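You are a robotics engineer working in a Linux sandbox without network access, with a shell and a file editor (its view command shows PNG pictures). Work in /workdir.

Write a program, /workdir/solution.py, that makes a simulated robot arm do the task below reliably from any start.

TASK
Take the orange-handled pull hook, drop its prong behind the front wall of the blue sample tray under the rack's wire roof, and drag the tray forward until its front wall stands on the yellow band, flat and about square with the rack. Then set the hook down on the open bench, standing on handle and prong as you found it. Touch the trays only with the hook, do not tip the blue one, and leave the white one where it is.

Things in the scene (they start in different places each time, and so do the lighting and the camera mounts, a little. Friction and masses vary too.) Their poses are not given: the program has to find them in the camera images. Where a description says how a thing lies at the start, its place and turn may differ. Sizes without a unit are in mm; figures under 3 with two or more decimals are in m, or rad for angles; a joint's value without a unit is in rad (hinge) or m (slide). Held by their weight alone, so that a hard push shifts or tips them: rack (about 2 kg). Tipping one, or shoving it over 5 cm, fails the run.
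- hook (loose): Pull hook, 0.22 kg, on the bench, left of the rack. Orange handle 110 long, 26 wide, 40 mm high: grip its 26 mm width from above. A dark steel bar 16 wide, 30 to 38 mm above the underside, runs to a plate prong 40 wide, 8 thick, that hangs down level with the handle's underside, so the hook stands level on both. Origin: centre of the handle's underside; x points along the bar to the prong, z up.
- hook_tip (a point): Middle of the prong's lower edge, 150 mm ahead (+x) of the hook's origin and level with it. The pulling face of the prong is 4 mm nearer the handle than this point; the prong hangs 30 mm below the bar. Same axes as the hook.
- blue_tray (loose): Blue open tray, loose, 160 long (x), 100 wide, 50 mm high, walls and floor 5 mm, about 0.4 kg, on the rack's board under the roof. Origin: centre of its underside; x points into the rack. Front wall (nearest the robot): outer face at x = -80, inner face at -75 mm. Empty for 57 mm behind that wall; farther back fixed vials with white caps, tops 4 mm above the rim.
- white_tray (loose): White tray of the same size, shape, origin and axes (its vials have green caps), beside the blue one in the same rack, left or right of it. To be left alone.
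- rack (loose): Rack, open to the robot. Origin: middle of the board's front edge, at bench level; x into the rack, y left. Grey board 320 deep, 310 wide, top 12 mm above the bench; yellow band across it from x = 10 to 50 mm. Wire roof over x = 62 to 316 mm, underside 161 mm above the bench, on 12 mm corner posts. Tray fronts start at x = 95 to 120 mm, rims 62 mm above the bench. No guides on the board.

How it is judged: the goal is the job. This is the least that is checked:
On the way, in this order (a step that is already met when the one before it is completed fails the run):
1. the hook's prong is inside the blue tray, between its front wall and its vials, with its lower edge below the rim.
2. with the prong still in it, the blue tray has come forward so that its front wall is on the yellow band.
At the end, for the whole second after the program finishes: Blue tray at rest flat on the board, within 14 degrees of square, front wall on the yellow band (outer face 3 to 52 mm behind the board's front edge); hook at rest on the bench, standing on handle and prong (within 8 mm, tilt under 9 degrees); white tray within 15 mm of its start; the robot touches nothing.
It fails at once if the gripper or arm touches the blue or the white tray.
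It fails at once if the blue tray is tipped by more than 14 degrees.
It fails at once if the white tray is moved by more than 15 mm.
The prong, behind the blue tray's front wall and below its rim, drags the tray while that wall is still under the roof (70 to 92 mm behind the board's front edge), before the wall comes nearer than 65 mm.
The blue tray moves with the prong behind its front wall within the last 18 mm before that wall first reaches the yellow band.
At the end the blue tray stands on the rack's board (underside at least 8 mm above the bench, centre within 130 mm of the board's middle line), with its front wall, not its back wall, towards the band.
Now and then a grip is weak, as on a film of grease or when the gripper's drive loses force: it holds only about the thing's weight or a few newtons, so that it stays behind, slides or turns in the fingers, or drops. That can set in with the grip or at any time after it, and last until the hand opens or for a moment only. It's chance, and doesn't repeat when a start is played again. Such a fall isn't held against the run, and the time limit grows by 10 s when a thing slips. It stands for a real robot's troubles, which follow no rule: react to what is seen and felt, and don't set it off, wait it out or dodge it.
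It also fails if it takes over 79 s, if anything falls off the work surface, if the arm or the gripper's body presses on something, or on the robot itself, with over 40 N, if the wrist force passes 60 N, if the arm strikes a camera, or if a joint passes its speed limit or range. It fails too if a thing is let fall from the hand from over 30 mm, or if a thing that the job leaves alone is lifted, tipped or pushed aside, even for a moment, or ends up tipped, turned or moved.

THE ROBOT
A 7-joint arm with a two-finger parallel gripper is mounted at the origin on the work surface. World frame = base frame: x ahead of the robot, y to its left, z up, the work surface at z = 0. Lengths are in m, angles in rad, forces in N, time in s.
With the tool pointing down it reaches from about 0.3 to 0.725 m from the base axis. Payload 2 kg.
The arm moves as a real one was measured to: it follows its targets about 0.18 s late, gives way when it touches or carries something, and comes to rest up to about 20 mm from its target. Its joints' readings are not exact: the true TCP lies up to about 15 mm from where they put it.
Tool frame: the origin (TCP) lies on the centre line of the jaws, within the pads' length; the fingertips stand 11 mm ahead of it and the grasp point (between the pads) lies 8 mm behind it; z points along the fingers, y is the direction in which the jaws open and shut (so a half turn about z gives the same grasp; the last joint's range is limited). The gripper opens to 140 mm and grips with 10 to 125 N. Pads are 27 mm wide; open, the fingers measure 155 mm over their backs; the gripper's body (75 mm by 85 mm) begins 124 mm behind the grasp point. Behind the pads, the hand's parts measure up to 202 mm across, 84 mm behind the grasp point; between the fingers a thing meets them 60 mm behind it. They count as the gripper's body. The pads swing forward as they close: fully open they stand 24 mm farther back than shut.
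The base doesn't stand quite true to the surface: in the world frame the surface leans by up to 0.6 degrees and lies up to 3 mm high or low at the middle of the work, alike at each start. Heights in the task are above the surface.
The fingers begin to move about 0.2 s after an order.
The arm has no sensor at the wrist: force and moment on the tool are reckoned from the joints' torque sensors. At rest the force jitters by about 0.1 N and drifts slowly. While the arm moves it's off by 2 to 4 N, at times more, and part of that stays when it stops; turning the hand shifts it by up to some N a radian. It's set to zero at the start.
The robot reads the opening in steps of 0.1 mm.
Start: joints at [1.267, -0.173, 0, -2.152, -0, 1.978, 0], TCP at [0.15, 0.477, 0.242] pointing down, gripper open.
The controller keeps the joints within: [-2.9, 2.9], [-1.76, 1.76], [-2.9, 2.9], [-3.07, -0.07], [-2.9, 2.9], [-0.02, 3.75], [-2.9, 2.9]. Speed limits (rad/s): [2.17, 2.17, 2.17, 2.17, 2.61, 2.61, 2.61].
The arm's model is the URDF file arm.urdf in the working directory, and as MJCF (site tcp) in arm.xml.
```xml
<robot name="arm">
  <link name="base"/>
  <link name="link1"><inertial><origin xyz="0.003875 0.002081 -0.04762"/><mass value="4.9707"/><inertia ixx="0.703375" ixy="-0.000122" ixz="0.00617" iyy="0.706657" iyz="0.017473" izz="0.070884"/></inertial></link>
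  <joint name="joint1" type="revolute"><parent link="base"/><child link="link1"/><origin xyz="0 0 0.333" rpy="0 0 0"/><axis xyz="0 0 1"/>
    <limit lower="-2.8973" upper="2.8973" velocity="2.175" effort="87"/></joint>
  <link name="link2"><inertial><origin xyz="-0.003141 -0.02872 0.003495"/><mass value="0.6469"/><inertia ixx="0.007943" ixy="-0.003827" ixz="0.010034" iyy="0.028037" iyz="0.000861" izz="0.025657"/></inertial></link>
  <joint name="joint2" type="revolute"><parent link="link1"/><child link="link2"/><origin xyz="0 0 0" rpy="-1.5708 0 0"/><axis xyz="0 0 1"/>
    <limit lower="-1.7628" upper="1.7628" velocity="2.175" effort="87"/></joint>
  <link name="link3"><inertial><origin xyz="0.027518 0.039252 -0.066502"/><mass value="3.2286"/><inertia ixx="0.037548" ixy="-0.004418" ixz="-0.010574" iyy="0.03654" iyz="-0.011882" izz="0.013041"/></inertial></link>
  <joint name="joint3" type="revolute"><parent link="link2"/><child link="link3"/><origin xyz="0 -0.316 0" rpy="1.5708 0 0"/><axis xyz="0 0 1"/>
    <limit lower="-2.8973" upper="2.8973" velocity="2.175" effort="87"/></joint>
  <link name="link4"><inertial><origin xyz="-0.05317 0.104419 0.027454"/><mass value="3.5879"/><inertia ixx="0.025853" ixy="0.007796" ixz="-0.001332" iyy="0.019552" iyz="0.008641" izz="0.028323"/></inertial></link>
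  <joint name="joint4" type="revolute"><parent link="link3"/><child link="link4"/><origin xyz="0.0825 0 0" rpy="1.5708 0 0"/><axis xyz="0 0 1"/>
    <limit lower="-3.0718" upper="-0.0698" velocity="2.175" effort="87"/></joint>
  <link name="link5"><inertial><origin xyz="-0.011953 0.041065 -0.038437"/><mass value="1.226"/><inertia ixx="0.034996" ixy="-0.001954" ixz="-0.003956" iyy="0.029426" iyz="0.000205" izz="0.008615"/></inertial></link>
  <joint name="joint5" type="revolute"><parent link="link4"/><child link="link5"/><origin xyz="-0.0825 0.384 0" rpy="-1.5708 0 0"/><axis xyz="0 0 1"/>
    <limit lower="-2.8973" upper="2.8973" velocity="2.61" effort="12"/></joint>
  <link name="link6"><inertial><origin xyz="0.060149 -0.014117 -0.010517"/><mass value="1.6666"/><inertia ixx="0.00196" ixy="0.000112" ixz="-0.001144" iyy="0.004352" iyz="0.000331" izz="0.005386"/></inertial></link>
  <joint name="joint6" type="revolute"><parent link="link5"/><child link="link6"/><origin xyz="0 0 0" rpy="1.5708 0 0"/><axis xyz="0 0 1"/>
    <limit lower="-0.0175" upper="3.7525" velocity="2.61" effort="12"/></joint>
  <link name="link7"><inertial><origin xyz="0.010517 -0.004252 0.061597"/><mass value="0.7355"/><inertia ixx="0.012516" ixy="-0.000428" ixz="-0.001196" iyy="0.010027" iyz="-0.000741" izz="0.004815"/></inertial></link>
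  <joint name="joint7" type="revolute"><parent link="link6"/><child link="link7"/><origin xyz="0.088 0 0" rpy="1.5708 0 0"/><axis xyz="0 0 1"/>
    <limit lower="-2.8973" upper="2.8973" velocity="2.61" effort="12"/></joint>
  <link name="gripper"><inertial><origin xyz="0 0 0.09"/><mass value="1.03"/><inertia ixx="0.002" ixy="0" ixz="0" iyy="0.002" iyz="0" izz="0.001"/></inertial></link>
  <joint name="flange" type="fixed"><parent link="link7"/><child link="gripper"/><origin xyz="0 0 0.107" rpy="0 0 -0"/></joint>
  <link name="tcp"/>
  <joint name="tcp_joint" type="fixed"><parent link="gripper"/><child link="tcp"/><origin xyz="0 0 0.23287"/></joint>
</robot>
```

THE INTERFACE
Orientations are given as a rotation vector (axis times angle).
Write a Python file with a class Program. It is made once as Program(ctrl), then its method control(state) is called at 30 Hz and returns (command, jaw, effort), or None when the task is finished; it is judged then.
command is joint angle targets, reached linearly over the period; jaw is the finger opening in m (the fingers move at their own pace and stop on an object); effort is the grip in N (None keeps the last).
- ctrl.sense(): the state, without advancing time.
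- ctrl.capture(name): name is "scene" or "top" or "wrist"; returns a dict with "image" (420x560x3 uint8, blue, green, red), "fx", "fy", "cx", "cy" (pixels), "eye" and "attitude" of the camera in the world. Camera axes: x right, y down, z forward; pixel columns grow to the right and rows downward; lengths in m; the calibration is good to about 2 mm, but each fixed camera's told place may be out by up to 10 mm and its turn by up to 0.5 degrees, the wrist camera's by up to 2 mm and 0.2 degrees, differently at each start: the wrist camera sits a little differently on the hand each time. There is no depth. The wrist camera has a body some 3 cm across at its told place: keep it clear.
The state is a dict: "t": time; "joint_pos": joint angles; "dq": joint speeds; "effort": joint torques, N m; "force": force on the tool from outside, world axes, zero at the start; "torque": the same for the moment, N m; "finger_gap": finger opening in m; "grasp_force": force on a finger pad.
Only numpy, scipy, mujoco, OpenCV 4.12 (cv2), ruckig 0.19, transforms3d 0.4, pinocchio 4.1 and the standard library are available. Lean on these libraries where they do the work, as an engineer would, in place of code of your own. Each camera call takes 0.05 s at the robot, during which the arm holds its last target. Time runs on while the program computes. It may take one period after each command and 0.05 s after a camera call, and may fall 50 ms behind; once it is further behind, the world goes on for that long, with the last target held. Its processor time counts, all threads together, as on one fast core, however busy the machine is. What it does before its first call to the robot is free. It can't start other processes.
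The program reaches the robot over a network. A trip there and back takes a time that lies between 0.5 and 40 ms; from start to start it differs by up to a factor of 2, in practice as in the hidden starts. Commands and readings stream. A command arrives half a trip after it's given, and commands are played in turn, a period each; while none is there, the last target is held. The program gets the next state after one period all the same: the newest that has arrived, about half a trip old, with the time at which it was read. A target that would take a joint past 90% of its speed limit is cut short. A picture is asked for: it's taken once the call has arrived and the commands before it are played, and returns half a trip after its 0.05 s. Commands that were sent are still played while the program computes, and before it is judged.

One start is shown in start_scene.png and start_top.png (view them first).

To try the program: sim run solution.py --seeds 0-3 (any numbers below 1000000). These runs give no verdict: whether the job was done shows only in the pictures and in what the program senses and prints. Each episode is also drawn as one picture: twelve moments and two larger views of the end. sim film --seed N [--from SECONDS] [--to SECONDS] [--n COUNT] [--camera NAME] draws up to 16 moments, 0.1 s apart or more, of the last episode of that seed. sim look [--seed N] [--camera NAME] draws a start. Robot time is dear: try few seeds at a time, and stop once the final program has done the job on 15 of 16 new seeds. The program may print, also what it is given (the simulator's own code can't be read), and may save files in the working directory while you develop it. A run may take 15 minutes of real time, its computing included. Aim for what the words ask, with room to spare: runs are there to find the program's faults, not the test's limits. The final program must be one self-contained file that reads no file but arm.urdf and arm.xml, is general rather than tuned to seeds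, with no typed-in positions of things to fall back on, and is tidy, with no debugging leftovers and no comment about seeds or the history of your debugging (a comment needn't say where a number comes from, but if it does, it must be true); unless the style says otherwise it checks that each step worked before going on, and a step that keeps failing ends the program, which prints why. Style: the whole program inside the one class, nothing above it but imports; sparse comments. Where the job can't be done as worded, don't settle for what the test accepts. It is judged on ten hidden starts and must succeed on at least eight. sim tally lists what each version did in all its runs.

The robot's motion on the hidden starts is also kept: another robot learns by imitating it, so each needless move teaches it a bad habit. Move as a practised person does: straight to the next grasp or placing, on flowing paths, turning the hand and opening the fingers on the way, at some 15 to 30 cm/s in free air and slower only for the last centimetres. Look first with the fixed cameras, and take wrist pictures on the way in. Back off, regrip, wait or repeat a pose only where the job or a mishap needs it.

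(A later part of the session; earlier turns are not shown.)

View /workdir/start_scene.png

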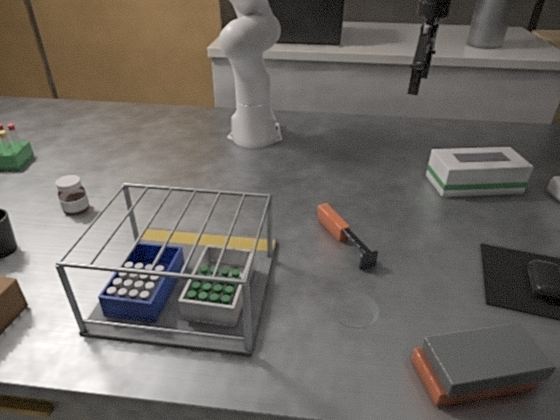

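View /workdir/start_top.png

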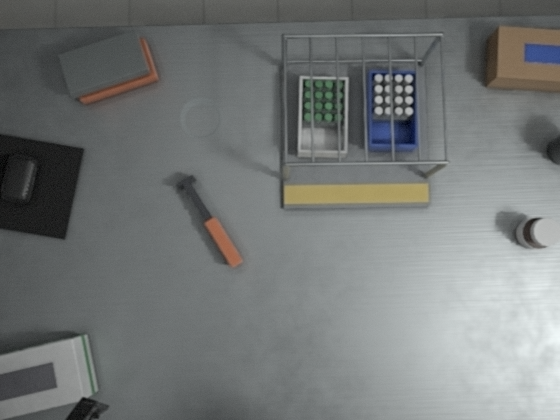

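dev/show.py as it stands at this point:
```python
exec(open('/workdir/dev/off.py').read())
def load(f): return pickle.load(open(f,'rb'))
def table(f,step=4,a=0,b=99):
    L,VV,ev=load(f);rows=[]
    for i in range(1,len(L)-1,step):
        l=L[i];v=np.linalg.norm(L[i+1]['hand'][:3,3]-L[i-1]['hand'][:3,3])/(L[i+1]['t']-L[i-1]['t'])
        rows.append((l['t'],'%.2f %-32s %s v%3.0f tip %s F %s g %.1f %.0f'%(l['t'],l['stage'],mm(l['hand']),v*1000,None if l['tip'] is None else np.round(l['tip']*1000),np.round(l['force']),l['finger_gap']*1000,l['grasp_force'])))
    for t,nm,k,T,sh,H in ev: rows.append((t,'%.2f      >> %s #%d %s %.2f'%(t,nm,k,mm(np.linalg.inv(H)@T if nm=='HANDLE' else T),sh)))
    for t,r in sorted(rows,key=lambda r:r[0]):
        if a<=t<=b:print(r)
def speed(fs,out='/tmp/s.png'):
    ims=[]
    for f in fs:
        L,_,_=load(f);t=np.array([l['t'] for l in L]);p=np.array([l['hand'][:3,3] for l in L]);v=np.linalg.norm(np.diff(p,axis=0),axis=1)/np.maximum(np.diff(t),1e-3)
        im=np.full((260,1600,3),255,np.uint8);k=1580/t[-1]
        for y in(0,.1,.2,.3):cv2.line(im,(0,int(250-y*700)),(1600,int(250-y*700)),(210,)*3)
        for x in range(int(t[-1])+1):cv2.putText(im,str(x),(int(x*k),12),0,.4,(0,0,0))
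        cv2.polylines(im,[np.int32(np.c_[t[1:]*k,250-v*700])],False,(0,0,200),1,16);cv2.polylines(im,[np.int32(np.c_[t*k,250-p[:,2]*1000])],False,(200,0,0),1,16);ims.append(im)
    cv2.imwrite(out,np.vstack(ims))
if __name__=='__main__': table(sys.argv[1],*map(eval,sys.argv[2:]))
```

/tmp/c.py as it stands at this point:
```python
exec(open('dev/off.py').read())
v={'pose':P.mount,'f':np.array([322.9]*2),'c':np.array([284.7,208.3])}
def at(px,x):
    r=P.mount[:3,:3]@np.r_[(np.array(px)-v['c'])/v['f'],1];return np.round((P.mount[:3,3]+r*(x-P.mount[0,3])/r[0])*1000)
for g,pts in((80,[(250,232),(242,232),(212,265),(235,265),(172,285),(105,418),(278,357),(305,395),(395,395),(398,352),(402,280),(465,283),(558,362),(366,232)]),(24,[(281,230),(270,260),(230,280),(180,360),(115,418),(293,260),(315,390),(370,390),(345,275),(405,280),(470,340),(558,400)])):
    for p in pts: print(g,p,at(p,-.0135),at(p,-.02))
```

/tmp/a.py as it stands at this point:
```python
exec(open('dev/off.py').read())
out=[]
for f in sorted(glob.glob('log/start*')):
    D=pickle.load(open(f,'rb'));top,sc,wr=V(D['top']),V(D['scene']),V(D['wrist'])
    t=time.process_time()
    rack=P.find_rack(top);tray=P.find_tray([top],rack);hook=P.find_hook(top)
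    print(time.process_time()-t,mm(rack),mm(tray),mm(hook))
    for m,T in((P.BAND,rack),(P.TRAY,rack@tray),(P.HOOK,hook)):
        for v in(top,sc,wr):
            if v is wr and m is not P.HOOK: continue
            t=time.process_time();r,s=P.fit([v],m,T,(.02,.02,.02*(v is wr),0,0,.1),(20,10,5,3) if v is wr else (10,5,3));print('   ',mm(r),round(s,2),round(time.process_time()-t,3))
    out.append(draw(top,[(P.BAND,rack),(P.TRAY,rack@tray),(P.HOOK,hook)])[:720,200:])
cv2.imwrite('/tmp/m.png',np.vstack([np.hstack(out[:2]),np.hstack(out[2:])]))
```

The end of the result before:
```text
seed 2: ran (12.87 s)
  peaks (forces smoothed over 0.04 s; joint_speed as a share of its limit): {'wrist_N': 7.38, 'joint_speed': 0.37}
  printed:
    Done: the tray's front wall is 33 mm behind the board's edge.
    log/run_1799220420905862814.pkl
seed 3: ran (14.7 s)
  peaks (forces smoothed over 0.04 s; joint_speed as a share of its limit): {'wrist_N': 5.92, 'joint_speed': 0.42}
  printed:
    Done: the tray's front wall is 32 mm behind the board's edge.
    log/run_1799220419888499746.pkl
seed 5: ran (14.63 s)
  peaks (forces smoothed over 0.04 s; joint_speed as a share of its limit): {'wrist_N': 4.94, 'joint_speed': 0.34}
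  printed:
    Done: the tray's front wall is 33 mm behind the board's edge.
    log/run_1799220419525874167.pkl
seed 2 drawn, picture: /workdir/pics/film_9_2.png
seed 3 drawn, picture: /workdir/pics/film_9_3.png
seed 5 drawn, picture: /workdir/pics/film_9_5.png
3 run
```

```bash
cd /workdir; python dev/show.py log/run_1799220419888499746.pkl; python -c "
__name__='x';exec(open('dev/show.py').read());speed(sorted(glob.glob('log/run*')))"
```

View /workdir/pics/film_9_3.png

View /tmp/s.png

```text
0.12      >> BAND #0 [ 530.7 -121.7    0.     1.2    0.     0. ] 0.98
0.12      >> HOOK #0 [499.9 256.2   0.    8.5   0.    0. ] 0.95
0.12      >> HOOK #0 [ 499.5  256.2    0.  -171.5    0.     0. ] 0.49
0.12      >> TRAY #0 [727.4 -53.   12.   -0.1   0.    0. ] 0.85
0.16 pick_up/travel                   [149.4 476.7 241.2  72.6   0.1   0. ] v  0 tip None F [-0.  0.  0.] g 140.1 0
0.29 pick_up/travel                   [149.5 476.6 241.1  72.6   0.1   0. ] v  8 tip None F [-0. -0.  0.] g 140.1 0
0.42 pick_up/travel                   [153.1 474.2 239.7  72.    0.3   0.1] v 68 tip None F [-1.  0. -3.] g 121.8 0
0.56 pick_up/travel                   [165.2 467.5 236.1  70.    0.6   0.2] v148 tip None F [-1. -2. -1.] g 88.4 0
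0.69 pick_up/travel                   [187.3 457.1 228.1  66.4   0.6   0.3] v237 tip None F [-1. -2. -1.] g 85.0 0
0.82 pick_up/travel                   [216.1 439.5 215.2  61.6   0.8   0.3] v293 tip None F [-1. -2. -3.] g 85.0 0
0.96 pick_up/travel                   [245.4 418.4 202.2  56.5   1.    0.2] v263 tip None F [ 1. -1. -3.] g 85.0 0
1.02      >> HOOK #1 [516.7 268.1   7.4   9.2  -1.2   0.2] 0.85
1.16 pick_up/travel                   [286.6 392.5 192.1  49.1   0.5   0.3] v217 tip None F [-1. -2. -3.] g 85.0 0
1.29 pick_up/travel                   [313.6 381.1 187.7  44.4  -0.4   0.4] v235 tip None F [-0. -0. -2.] g 85.0 0
1.43 pick_up/travel/glance            [343.3 366.5 178.8  39.6  -0.7   0.3] v279 tip None F [-1. -2. -1.] g 85.0 0
1.52      >> HOOK #2 [518.8 262.4   1.3  10.   -2.2  -2.4] 0.82
1.62 pick_up/travel                   [396.8 342.4 163.8  32.5  -1.   -0.1] v306 tip None F [ 0. -2. -3.] g 85.0 0
1.76 pick_up/travel                   [430.3 328.7 155.9  28.1  -1.2  -0.3] v250 tip None F [ 1. -1. -1.] g 85.0 0
1.89 pick_up/travel                   [458.6 317.5 147.6  23.7  -1.6  -0.6] v231 tip None F [-0. -1. -1.] g 85.0 0
2.02      >> HOOK #3 [517.1 260.3   5.1  10.2  -2.3  -2.2] 0.98
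2.09 pick_up/travel                   [498.4 292.9 128.7  16.   -1.8  -1.1] v289 tip None F [-1. -2. -3.] g 85.0 0
2.23 pick_up/travel                   [523.2 274.1 114.4  12.3  -2.   -1.8] v209 tip None F [ 1. -1. -2.] g 85.0 0
2.36 pick_up/travel                   [534.6 268.1  97.2  10.7  -1.9  -2.4] v150 tip None F [ 1. -3. -4.] g 85.0 0
2.49 pick_up/travel                   [534.7 270.9  78.5  10.3  -1.5  -2.5] v108 tip None F [-1. -1. -3.] g 85.0 0
2.56      >> HOOK #4 [510.2 258.4   4.3   9.8  -1.9  -2. ] 0.99
2.69 pick_up/travel                   [537.6 272.9  62.2  10.2  -1.8  -2.2] v 63 tip None F [-1. -2. -4.] g 85.0 0
2.83 pick_up/wait                     [539.6 268.2  54.8  10.1  -2.   -2.2] v 75 tip None F [ 0. -2. -1.] g 85.0 0
2.96 pick_up/wait                     [537.7 264.9  44.1   9.9  -1.9  -2.1] v 96 tip None F [ 2. -1. -3.] g 85.0 0
3.09 pick_up/wait                     [534.1 265.3  31.7   9.9  -1.7  -2. ] v 88 tip None F [ 0. -4. -4.] g 85.0 0
3.23 pick_up/wait                     [533.  267.1  24.4   9.9  -1.6  -2. ] v 21 tip None F [ 0. -3. -3.] g 85.0 0
3.36 pick_up/wait                     [534.3 266.8  24.5   9.9  -1.8  -1.9] v 16 tip None F [-1. -2. -2.] g 75.1 0
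3.49 pick_up/wait                     [535.4 265.   24.7   9.7  -1.8  -1.9] v 13 tip None F [ 1. -3. -1.] g 41.8 0
3.66      >> HANDLE #5 [-28.7   0.3 -18.7   0.   -0.2  -0. ] 1.00
3.69 hook_tray/lift/travel            [536.3 265.5  26.7   9.8  -2.   -1.8] v  8 tip [124. 403.   8.] F [-2. -3. -6.] g 23.6 72
3.83 hook_tray/travel                 [534.7 265.9  25.7   9.9  -1.9  -1.9] v 10 tip [122. 403.   7.] F [-1. -1. -5.] g 23.6 72
3.96 hook_tray/travel                 [534.7 265.8  25.9   9.8  -1.9  -1.9] v 12 tip [122. 403.   8.] F [-1.  0. -5.] g 23.6 72
4.09 hook_tray/travel/glance          [536.7 265.1  29.1   9.7  -2.2  -1.8] v 46 tip [124. 402.  11.] F [-3. -2. -3.] g 23.6 72
4.19      >> HANDLE #6 [-28.7   0.3 -18.7   0.1  -0.6  -0. ] 1.00
4.29 hook_tray/travel                 [536.4 251.4  40.8   8.5  -2.5  -1.7] v141 tip [124. 386.  24.] F [-0. -1. -4.] g 23.6 72
4.42 hook_tray/travel                 [523.8 230.2  48.3   8.   -2.1  -1.8] v262 tip [111. 364.  30.] F [ 1. -0. -3.] g 23.6 72
4.56 hook_tray/travel                 [496.6 198.1  50.5   7.9  -0.8  -2.2] v343 tip [ 83. 332.  30.] F [-0. -0. -5.] g 23.6 72
4.72      >> HANDLE #7 [-28.7   0.2 -18.7   0.1  -0.6  -0. ] 1.00
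4.76 hook_tray/travel                 [457.  150.7  47.7   6.9   0.   -1.6] v288 tip [ 42. 284.  25.] F [-2. -1. -5.] g 23.6 72
4.89 hook_tray/travel                 [436.3 123.   46.7   6.3   0.1  -1.2] v241 tip [ 21. 255.  24.] F [-2. -1. -4.] g 23.6 72
5.03 hook_tray/travel                 [418.   97.3  48.    5.9   0.5  -1. ] v237 tip [  2. 229.  24.] F [ 1. -1. -4.] g 23.6 72
5.16 hook_tray/travel                 [404.2  68.7  50.6   5.2   0.6  -0.7] v241 tip [-12. 200.  27.] F [-2.  0. -7.] g 23.6 72
5.29      >> HANDLE #8 [-28.5   0.2 -18.8   0.1  -0.7  -0. ] 1.00
5.36 hook_tray/travel                 [406.   19.5  63.7   3.3  -0.8  -0.1] v278 tip [-11. 147.  43.] F [ 0. -2. -4.] g 23.6 72
5.49 hook_tray/travel                 [407.4 -11.1  72.5   2.1  -0.9   0.2] v199 tip [-10. 113.  52.] F [-0. -4. -5.] g 23.6 72
5.62 hook_tray/travel                 [409.8 -32.   78.9   1.5  -0.2   0.1] v156 tip [-8. 91. 57.] F [-2. -2. -5.] g 23.6 72
5.76 hook_tray/travel                 [427.2 -45.3  89.5   1.3  -0.5  -0.2] v224 tip [ 9. 77. 68.] F [-1. -3. -4.] g 23.6 72
5.83      >> HANDLE #9 [-28.5   0.2 -18.8   0.1  -0.5  -0. ] 1.00
5.96 hook_tray/travel                 [469.5 -51.2 105.1   1.3  -0.9  -0.4] v203 tip [51. 70. 85.] F [ 2. -4. -4.] g 23.6 72
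6.09 hook_tray/travel                 [493.6 -50.  107.2   1.3  -0.5  -0.2] v163 tip [75. 71. 86.] F [-0. -1. -3.] g 23.6 72
6.22 hook_tray/wait                   [513.4 -51.5 105.2   1.3  -0.   -0.3] v139 tip [95. 69. 83.] F [-1. -2. -4.] g 23.6 72
6.36 hook_tray/travel                 [530.8 -54.2 104.6   1.2   0.1  -0.4] v126 tip [117.  66.  78.] F [-0. -2. -6.] g 23.6 72
6.42      >> HANDLE #10 [-28.6   0.2 -18.8   0.1  -0.3  -0. ] 1.00
6.42      >> BAND #10 [ 538.7 -122.7    8.2    2.6   -0.1   -0.1] 1.00
6.56 hook_tray/travel                 [554.5 -53.4 107.3   1.4  -0.   -0.3] v 98 tip [140.  66.  81.] F [-1. -2. -3.] g 23.6 72
6.69 hook_tray/travel                 [565.  -51.9 106.6   1.7  -0.2  -0.3] v 48 tip [151.  68.  81.] F [-0. -2. -3.] g 23.6 72
6.83 hook_tray/travel                 [564.6 -52.9 100.8   1.7   0.3  -0.2] v 58 tip [150.  67.  74.] F [-1. -3. -5.] g 23.6 72
6.96 pull_tray/travel                 [561.4 -55.8  94.4   2.    1.   -0.1] v 57 tip [147.  65.  66.] F [-1. -2. -5.] g 23.6 72
7.09      >> HANDLE #11 [-28.6   0.3 -18.9   0.1  -0.7  -0. ] 0.96
7.09      >> BAND #11 [ 538.2 -123.3    8.     2.5   -0.2   -0.1] 1.00
7.16 pull_tray/travel                 [558.9 -56.6  84.4   2.4   1.1  -0.1] v 62 tip [145.  66.  56.] F [ 1. -1. -3.] g 23.6 72
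7.29 pull_tray/travel                 [558.8 -55.5  77.2   2.5   0.6  -0.1] v 41 tip [145.  67.  50.] F [-1. -3. -5.] g 23.6 72
7.42 pull_tray/travel                 [556.1 -56.8  72.    2.5   0.4  -0.1] v 65 tip [142.  66.  45.] F [ 0. -2. -5.] g 23.6 72
7.56 pull_tray/travel                 [545.8 -59.7  67.3   2.4   0.6  -0.1] v110 tip [132.  62.  39.] F [ 2. -3. -5.] g 23.6 72
7.62      >> HANDLE #12 [-28.7   0.3 -18.8   0.1  -0.4  -0. ] 1.00
7.62      >> BAND #12 [ 538.2 -122.3    8.1    2.7   -0.2   -0.2] 1.00
7.76 pull_tray/travel                 [523.4 -61.3  68.1   2.3   0.4  -0.1] v118 tip [109.  61.  41.] F [ 1. -1. -5.] g 23.6 72
7.89 pull_tray/travel                 [507.  -59.9  71.5   2.4   0.2  -0.1] v130 tip [93. 63. 44.] F [ 0. -3. -4.] g 23.6 72
8.03 pull_tray/travel                 [490.1 -58.9  72.5   2.5   0.2  -0.1] v121 tip [76. 65. 46.] F [ 1. -2. -1.] g 23.6 72
8.16 pull_tray/wait                   [475.7 -59.3  71.4   2.6   0.1  -0.1] v 97 tip [62. 66. 45.] F [ 2. -2. -6.] g 23.6 72
8.29 pull_tray/wait                   [464.4 -59.8  70.4   2.5   0.1  -0.1] v 73 tip [51. 66. 44.] F [ 1. -2. -5.] g 23.6 72
8.43 pull_tray/wait                   [456.3 -59.7  70.5   2.5   0.2  -0.1] v 51 tip [43. 66. 44.] F [ 0. -3. -5.] g 23.6 72
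8.56 pull_tray/wait                   [451.5 -59.1  70.9   2.5   0.3  -0. ] v 18 tip [38. 67. 44.] F [ 1. -1. -6.] g 23.6 72
8.66      >> TRAY #13 [641.1 -51.4  12.    0.9   0.    0. ] 0.73
8.79      >> HANDLE #14 [-28.6   0.3 -18.8   0.1  -0.3  -0. ] 1.00
8.82 put_back/travel                  [451.  -59.   71.1   2.6   0.2  -0. ] v  1 tip [37. 67. 44.] F [ 1. -0. -6.] g 23.6 72
8.96 put_back/travel                  [451.1 -58.9  71.1   2.6   0.2  -0. ] v  4 tip [37. 67. 44.] F [ 1. -0. -6.] g 23.6 72
9.09 put_back/travel                  [453.7 -58.3  73.    2.7  -0.   -0.1] v 63 tip [40. 68. 47.] F [-2. -2. -6.] g 23.6 72
9.22 put_back/travel/glance           [463.  -58.8  82.1   2.8  -1.   -0.3] v110 tip [50. 67. 58.] F [-1. -2. -4.] g 23.6 72
9.32      >> HANDLE #15 [-28.5   0.3 -18.9   0.1  -0.7  -0. ] 1.00
9.43 put_back/travel                  [460.4 -58.3  98.8   2.8  -0.2  -0.2] v 85 tip [47. 68. 73.] F [-0. -2. -3.] g 23.6 72
9.56 put_back/travel                  [453.5 -55.8 105.3   3.   -0.3  -0.2] v 90 tip [40. 71. 80.] F [ 3. -3. -4.] g 23.6 72
9.69 put_back/travel                  [434.7 -51.2 105.5   3.4  -0.1  -0.3] v199 tip [22. 77. 80.] F [ 0. -3. -2.] g 23.6 72
9.82 put_back/travel                  [405.5 -43.1  99.9   3.3   0.7  -0.1] v225 tip [-7. 87. 72.] F [-0. -4. -4.] g 23.6 72
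9.89      >> HANDLE #16 [-28.5   0.2 -18.9   0.1  -0.2  -0. ] 1.00
10.03 put_back/travel                  [374.6 -19.1  83.3   3.1   0.7  -0.2] v202 tip [-37. 112.  56.] F [-1. -2. -6.] g 23.6 72
10.16 put_back/travel                  [369.2   4.   70.9   3.4   0.1  -0.4] v205 tip [-41. 136.  45.] F [ 0. -4. -4.] g 23.6 72
10.29 put_back/travel                  [376.4  32.   65.5   4.6  -0.8  -0.6] v234 tip [-33. 166.  42.] F [ 1. -3. -4.] g 23.6 72
10.43      >> HANDLE #17 [-28.5   0.2 -18.9   0.1  -0.3  -0. ] 1.00
10.49 put_back/travel                  [392.   78.6  59.8   6.4  -0.7  -0.4] v259 tip [-15. 215.  36.] F [-1. -1. -2.] g 23.6 72
10.62 put_back/travel                  [408.6 107.2  56.4   6.8  -0.5  -0.1] v254 tip [  3. 244.  32.] F [-1. -4. -5.] g 23.6 72
10.76 put_back/travel                  [434.2 132.3  54.7   7.1  -0.9  -0.3] v286 tip [ 29. 269.  31.] F [-2. -1. -4.] g 23.6 72
10.89 put_back/wait                    [460.9 160.9  52.8   7.7  -1.7  -0.5] v282 tip [ 57. 297.  31.] F [ 0. -2. -5.] g 23.6 72
10.96      >> HANDLE #18 [-28.6   0.3 -18.7   0.1  -0.5  -0. ] 1.00
11.09 put_back/touch_down/wait         [489.1 207.6  49.3   8.7  -1.7  -0.8] v246 tip None F [-1. -2. -5.] g 23.6 72
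11.22 put_back/touch_down/wait         [507.1 232.8  48.6   9.1  -1.6  -1.1] v226 tip None F [-2. -2. -5.] g 23.6 72
11.36 put_back/touch_down/wait         [527.1 252.4  48.4   9.2  -1.9  -1.2] v185 tip None F [-1. -1. -3.] g 23.6 72
11.49 put_back/touch_down/wait         [541.2 265.3  44.5   9.6  -2.3  -1.2] v 92 tip None F [ 0.  0. -5.] g 23.6 72
11.62 put_back/touch_down/wait         [540.2 267.   34.5   9.8  -1.6  -1.5] v 85 tip None F [-2. -0. -4.] g 23.6 72
11.76 put_back/touch_down/wait         [537.3 264.3  27.    9.8  -1.   -1.9] v 35 tip None F [-1. -3. -4.] g 23.6 72
11.89 put_back/touch_down/wait         [538.8 263.1  26.7   9.7  -1.2  -2. ] v 13 tip None F [ 0. -1. -5.] g 23.6 72
12.03 let_go/wait                      [539.7 262.5  26.3   9.7  -1.3  -2.1] v  7 tip None F [-0. -1. -3.] g 23.6 72
12.16 let_go/wait                      [540.2 262.9  25.8   9.8  -1.5  -2.1] v  7 tip None F [ 0. -2. -4.] g 23.6 72
12.29 let_go/wait                      [539.6 263.4  25.    9.8  -1.5  -2.1] v  9 tip None F [ 1. -2. -2.] g 50.2 0
12.43 let_go/wait                      [539.1 263.3  24.6   9.9  -1.5  -2.2] v  2 tip None F [-0. -3. -1.] g 83.0 0
12.56 let_go/wait                      [539.9 263.2  25.5   9.9  -1.6  -2.2] v 29 tip None F [ 0. -1. -4.] g 85.0 0
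12.69 let_go/wait                      [544.3 265.4  33.7   9.9  -2.4  -2. ] v114 tip None F [-3. -2. -2.] g 85.0 0
12.82 let_go/wait                      [546.6 266.4  53.3   9.8  -2.7  -2. ] v188 tip None F [ 1. -1. -4.] g 85.0 0
12.96 let_go/wait                      [544.5 264.6  82.    9.7  -2.5  -2.3] v230 tip None F [ 0. -2. -3.] g 85.0 0
13.09 let_go/wait                      [542.7 263.9 109.9   9.5  -2.6  -2.3] v170 tip None F [ 1. -0. -1.] g 85.0 0
13.32      >> HOOK #19 [514.7 255.6   4.   10.   -2.2  -1.2] 0.99
13.39      >> TRAY #20 [641.1 -51.5  12.    0.8   0.    0. ] 0.83
```

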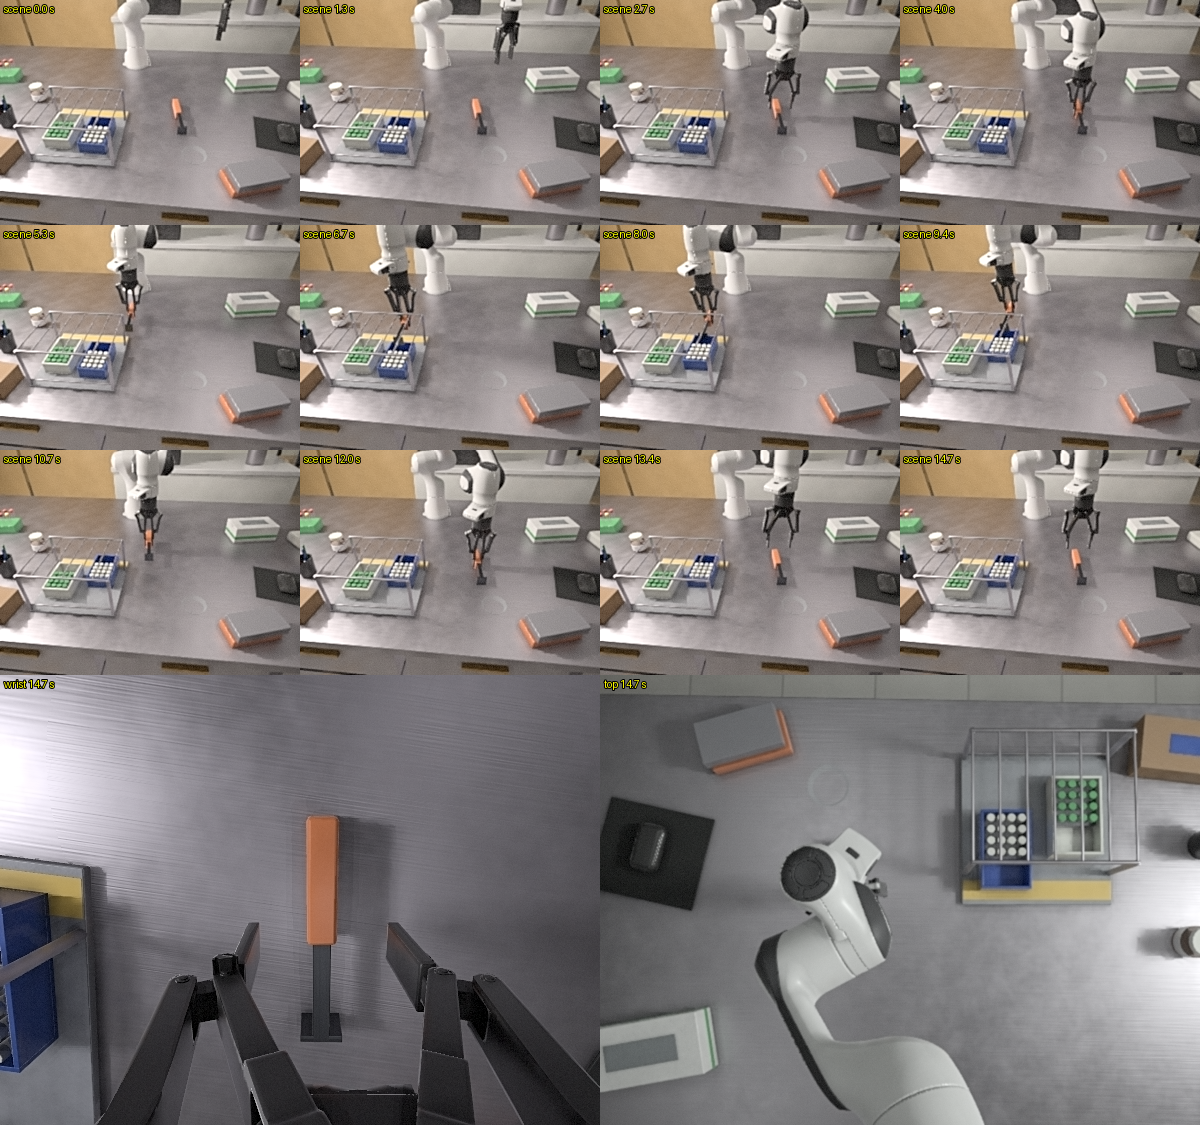

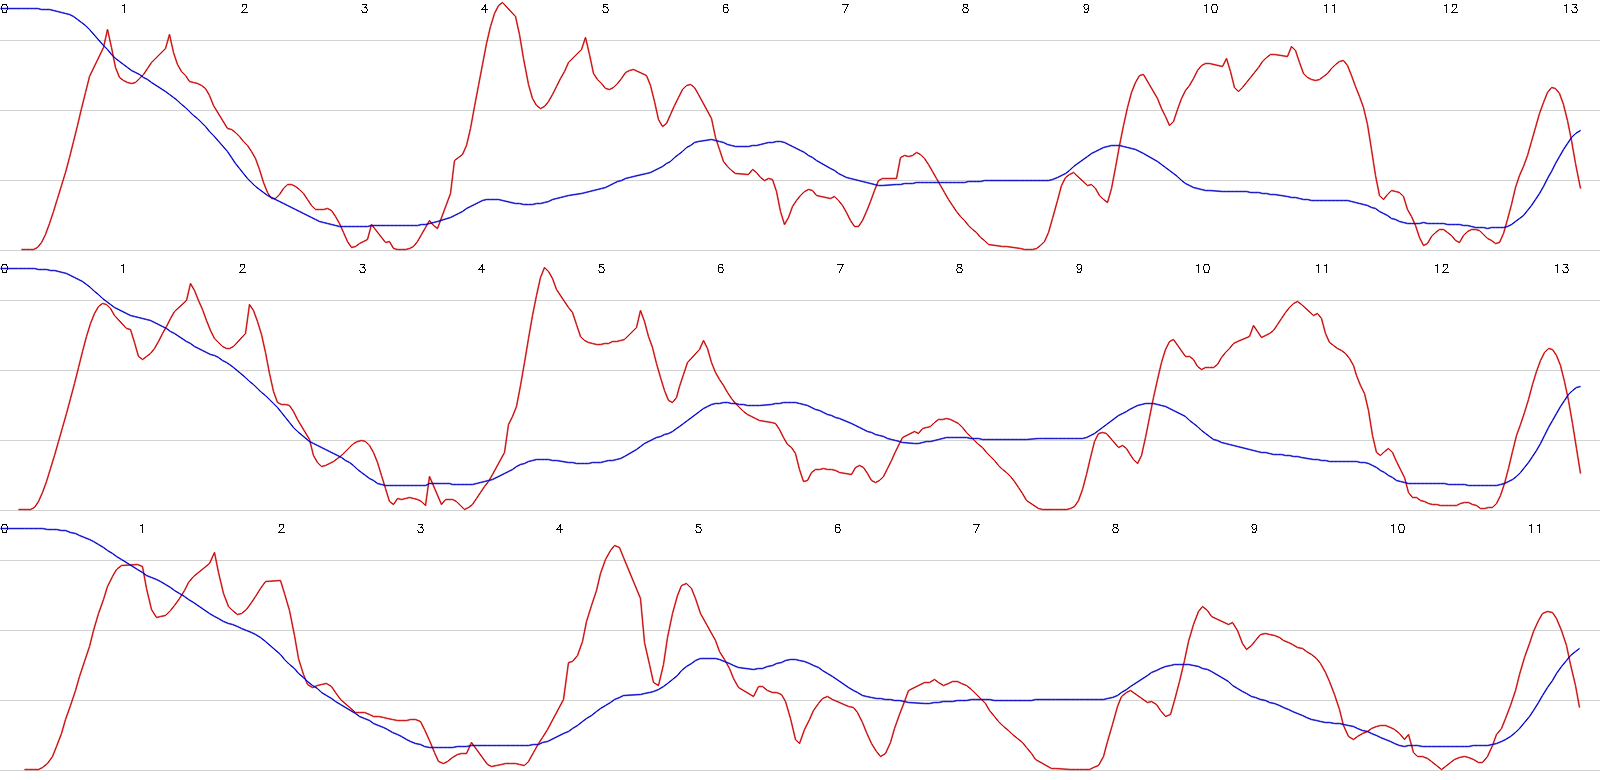

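```bash
cd /workdir; rm -f /tmp/looks; for s in $(seq 100 139); do sim look --seed $s --camera top | awk '{print $2}' >> /tmp/looks; done; cat > /tmp/c.py <<'E'
exec(open('dev/off.py').read())
out=[]
for f in open('/tmp/looks').read().split():
    raw=dict(D['top'],image=cv2.imread(f));v=V(raw);sh=[];f0=Program.fit
    def fit(*a):
        r=f0(P,*a);sh.append(round(float(r[1]),2));return r
    P.fit=fit
    r=P.rack_from_top=P.find_rack(v);t=None if r is None else P.find_tray(v);h=P.find_hook(v)
    print(mm(r),mm(t),None if h is None or r is None else mm(np.linalg.inv(r)@h@P.frame(P.TIP)),sh)
    out.append(cv2.resize(raw['image'],(336,252),interpolation=cv2.INTER_AREA))
sheet(out,6,'/tmp/m.png')
E
python /tmp/c.py
```

View /tmp/m.png

```text
[481.2  39.7   0.   -3.6   0.    0. ] [204.7 -73.5  12.    2.1   0.    0. ] [ 47.4 284.    0.   36.5   0.    0. ] [1.0, 0.54, 0.55, 0.55, 0.55, 0.52, 0.96, 0.49]
[572.2 -71.4   0.    2.    0.    0. ] [209.2  66.1  12.   -0.1   0.    0. ] [ 98.7 353.3   0.    4.3   0.    0. ] [0.9, 0.89, 0.93, 0.49]
[513.3  68.3   0.   -0.    0.    0. ] [201.1  69.   12.    0.3   0.    0. ] [ 52.9 363.9   0.   34.4   0.    0. ] [0.9, 0.74, 0.95, 0.47]
[505.5 -20.2   0.    7.1   0.    0. ] [202.1 -80.8  12.   -0.3   0.    0. ] [138.9 265.7   0.   -0.2   0.    0. ] [1.0, 0.85, 0.0, 0.0, 0.92, 0.47]
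[529.   25.7   0.   -4.1   0.    0. ] [191.3 -74.   12.   -0.3   0.    0. ] [ 13.3 275.5   0.   14.9   0.    0. ] [1.0, 0.96, 0.95, 0.47]
[467.6 -40.2   0.    0.7   0.    0. ] [197.8  69.8  12.    0.5   0.    0. ] [ 80.3 399.    0.   17.2   0.    0. ] [1.0, 0.93, 0.93, 0.49]
[562.  -68.6   0.    2.7   0.    0. ] [200.9 -77.9  12.   -2.4   0.    0. ] [-92.  404.5   0.   35.6   0.    0. ] [1.0, 0.67, 0.0, 0.0, 0.89, 0.49]
[525.3  -1.6   0.    4.8   0.    0. ] [181.5  74.5  12.    3.3   0.    0. ] [ 27.7 375.7   0.    4.2   0.    0. ] [0.98, 0.85, 0.94, 0.49]
[497.3 -64.6   0.   -2.2   0.    0. ] [193.7  72.   12.    2.5   0.    0. ] [ 40.6 387.5   0.   14.6   0.    0. ] [0.9, 0.91, 0.0, 0.0, 0.93, 0.49]
[483.4 -48.4   0.   -2.2   0.    0. ] [194.4 -78.4  12.   -0.2   0.    0. ] [ 63.  441.1   0.   29.    0.    0. ] [0.98, 0.62, 0.0, 0.0, 0.1, 0.0, 0.92, 0.51]
[532.9 -93.4   0.    1.6   0.    0. ] [186.5 -69.1  12.    1.1   0.    0. ] [-46.2 516.9   0.   24.2   0.    0. ] [0.93, 0.95, 0.96, 0.49]
[453.2 -15.3   0.    4.5   0.    0. ] [196.5 -83.2  12.    2.3   0.    0. ] [ 75.9 344.    0.   17.9   0.    0. ] [0.98, 0.65, 0.84, 0.39]
[543.9  15.    0.   -5.9   0.    0. ] [183.8 -74.6  12.   -1.3   0.    0. ] [ 39.7 232.4   0.    8.4   0.    0. ] [1.0, 0.73, 0.95, 0.49]
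[496.   13.9   0.    3.    0.    0. ] [178.9  75.1  12.   -1.2   0.    0. ] [-30.2 418.4   0.   40.    0.    0. ] [1.0, 0.9, 0.0, 0.0, 0.93, 0.49]
[470.3 -43.9   0.    3.3   0.    0. ] [196.9 -77.4  12.   -0.4   0.    0. ] [ -3.8 504.7   0.   46.2   0.    0. ] [0.9, 0.46, 0.52, 0.46, 0.49, 0.45, 0.0, 0.0, 0.89, 0.49]
[544.9 -51.4   0.    6.8   0.    0. ] [188.6  68.6  12.   -0.1   0.    0. ] [-42.3 530.4   0.   27.8   0.    0. ] [0.9, 0.82, 0.0, 0.0, 0.0, 0.0, 0.93, 0.49]
[546.  -40.1   0.    9.2   0.    0. ] [189.1  70.3  12.    1.1   0.    0. ] [110.9 347.    0.   31.6   0.    0. ] [0.9, 0.66, 0.0, 0.0, 0.67, 0.48]
[539.6 -17.8   0.   -0.3   0.    0. ] [185.3  72.   12.    0.1   0.    0. ] [ 72.1 362.6   0.   23.5   0.    0. ] [1.0, 0.83, 0.97, 0.49]
[541.5  10.9   0.   -0.8   0.    0. ] [191.7  76.7  12.    2.3   0.    0. ] [ 81.9 275.4   0.   19.8   0.    0. ] [1.0, 0.74, 0.92, 0.49]
[452.2  71.    0.   -3.3   0.    0. ] [201.5 -82.5  12.   -2.    0.    0. ] [ 72.6 288.1   0.   16.8   0.    0. ] [0.9, 0.85, 0.91, 0.49]
[542.8  -2.4   0.    4.2   0.    0. ] [191.6 -74.   12.   -1.2   0.    0. ] [108.2 308.6   0.    3.2   0.    0. ] [0.97, 0.55, 0.59, 0.97, 0.49]
[495.  -59.2   0.    3.3   0.    0. ] [184.6  65.1  12.   -0.2   0.    0. ] [-25.5 418.4   0.   27.7   0.    0. ] [1.0, 0.88, 0.0, 0.0, 0.88, 0.44]
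[479.4 -17.1   0.   -1.3   0.    0. ] [198.4 -72.4  12.   -3.3   0.    0. ] [ 52.  327.5   0.    9.7   0.    0. ] [0.88, 0.71, 0.96, 0.49]
[536.5 -10.6   0.   -2.9   0.    0. ] [196.7  75.   12.   -0.6   0.    0. ] [ 50.9 368.8   0.   34.3   0.    0. ] [1.0, 0.96, 0.96, 0.49]
[495.6  83.7   0.    5.1   0.    0. ] [197.8 -66.8  12.    0.5   0.    0. ] [ 63.  223.4   0.   15.6   0.    0. ] [1.0, 0.68, 0.0, 0.0, 0.88, 0.49]
[560.3 -83.4   0.   -1.5   0.    0. ] [188.8  65.6  12.    2.4   0.    0. ] [ 20.5 285.7   0.    9.9   0.    0. ] [0.93, 0.88, 0.97, 0.49]
[445.1 121.3   0.    8.7   0.    0. ] [180.6 -78.1  12.    2.6   0.    0. ] [137.  280.8   0.    4.7   0.    0. ] [0.98, 0.89, 0.92, 0.49]
[ 497.  -122.6    0.     6.4    0.     0. ] [185.1 -71.4  12.    1.8   0.    0. ] [137.2 430.7   0.    3.1   0.    0. ] [0.98, 0.9, 0.92, 0.49]
[498.6 -59.9   0.    0.3   0.    0. ] [179.5 -72.1  12.    1.3   0.    0. ] [-39.5 540.1   0.   56.2   0.    0. ] [0.97, 0.8, 0.97, 0.49]
[452.6 -34.7   0.    8.2   0.    0. ] [201.7  69.3  12.   -0.4   0.    0. ] [ 91.  388.2   0.   22.    0.    0. ] [1.0, 0.91, 0.91, 0.47]
[517.8 -40.    0.   -0.7   0.    0. ] [194.6 -70.1  12.    0.5   0.    0. ] [ 50.6 381.8   0.    8.    0.    0. ] [0.87, 0.43, 0.4, 0.41, 0.41, 0.44, 0.92, 0.43]
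[553.6 -16.4   0.   -3.9   0.    0. ] [182.5 -70.   12.    0.    0.    0. ] [ -2.6 442.8   0.   41.8   0.    0. ] [1.0, 0.82, 0.0, 0.0, 0.97, 0.49]
[430.9   1.7   0.    8.1   0.    0. ] [201.  -74.7  12.    2.    0.    0. ] [156.4 298.9   0.   19.2   0.    0. ] [1.0, 0.88, 0.96, 0.49]
[488.  -95.5   0.    3.1   0.    0. ] [193.3  72.8  12.    2.5   0.    0. ] [ 19.5 352.9   0.   25.9   0.    0. ] [1.0, 0.74, 0.97, 0.5]
[553.1 -67.9   0.    5.7   0.    0. ] [186.  -69.8  12.    0.7   0.    0. ] [ 31.1 406.2   0.   11.5   0.    0. ] [0.97, 0.96, 0.0, 0.0, 0.97, 0.49]
[470.  -38.7   0.    8.6   0.    0. ] [183.8 -78.1  12.   -0.3   0.    0. ] [125.6 385.8   0.   33.1   0.    0. ] [1.0, 0.67, 0.0, 0.0, 0.8, 0.49]
[529.2 -80.5   0.   -0.    0.    0. ] [185.5  76.2  12.   -1.6   0.    0. ] [ 40.7 480.2   0.   31.    0.    0. ] [1.0, 0.24, 0.3, 0.65, 0.95, 0.49]
[515.1 -73.5   0.    4.1   0.    0. ] [188.7 -72.7  12.   -1.4   0.    0. ] [ 99.9 385.9   0.   28.3   0.    0. ] [1.0, 0.72, 0.0, 0.0, 0.91, 0.49]
[483.8  21.7   0.    8.4   0.    0. ] [180.   73.9  12.   -1.2   0.    0. ] [ 73.  226.3   0.   -3.2   0.    0. ] [0.97, 0.85, 0.93, 0.5]
[473.6   9.6   0.   -6.    0.    0. ] [199.5  73.7  12.   -0.7   0.    0. ] [ 71.8 373.1   0.   25.5   0.    0. ] [1.0, 0.84, 0.91, 0.45]
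```

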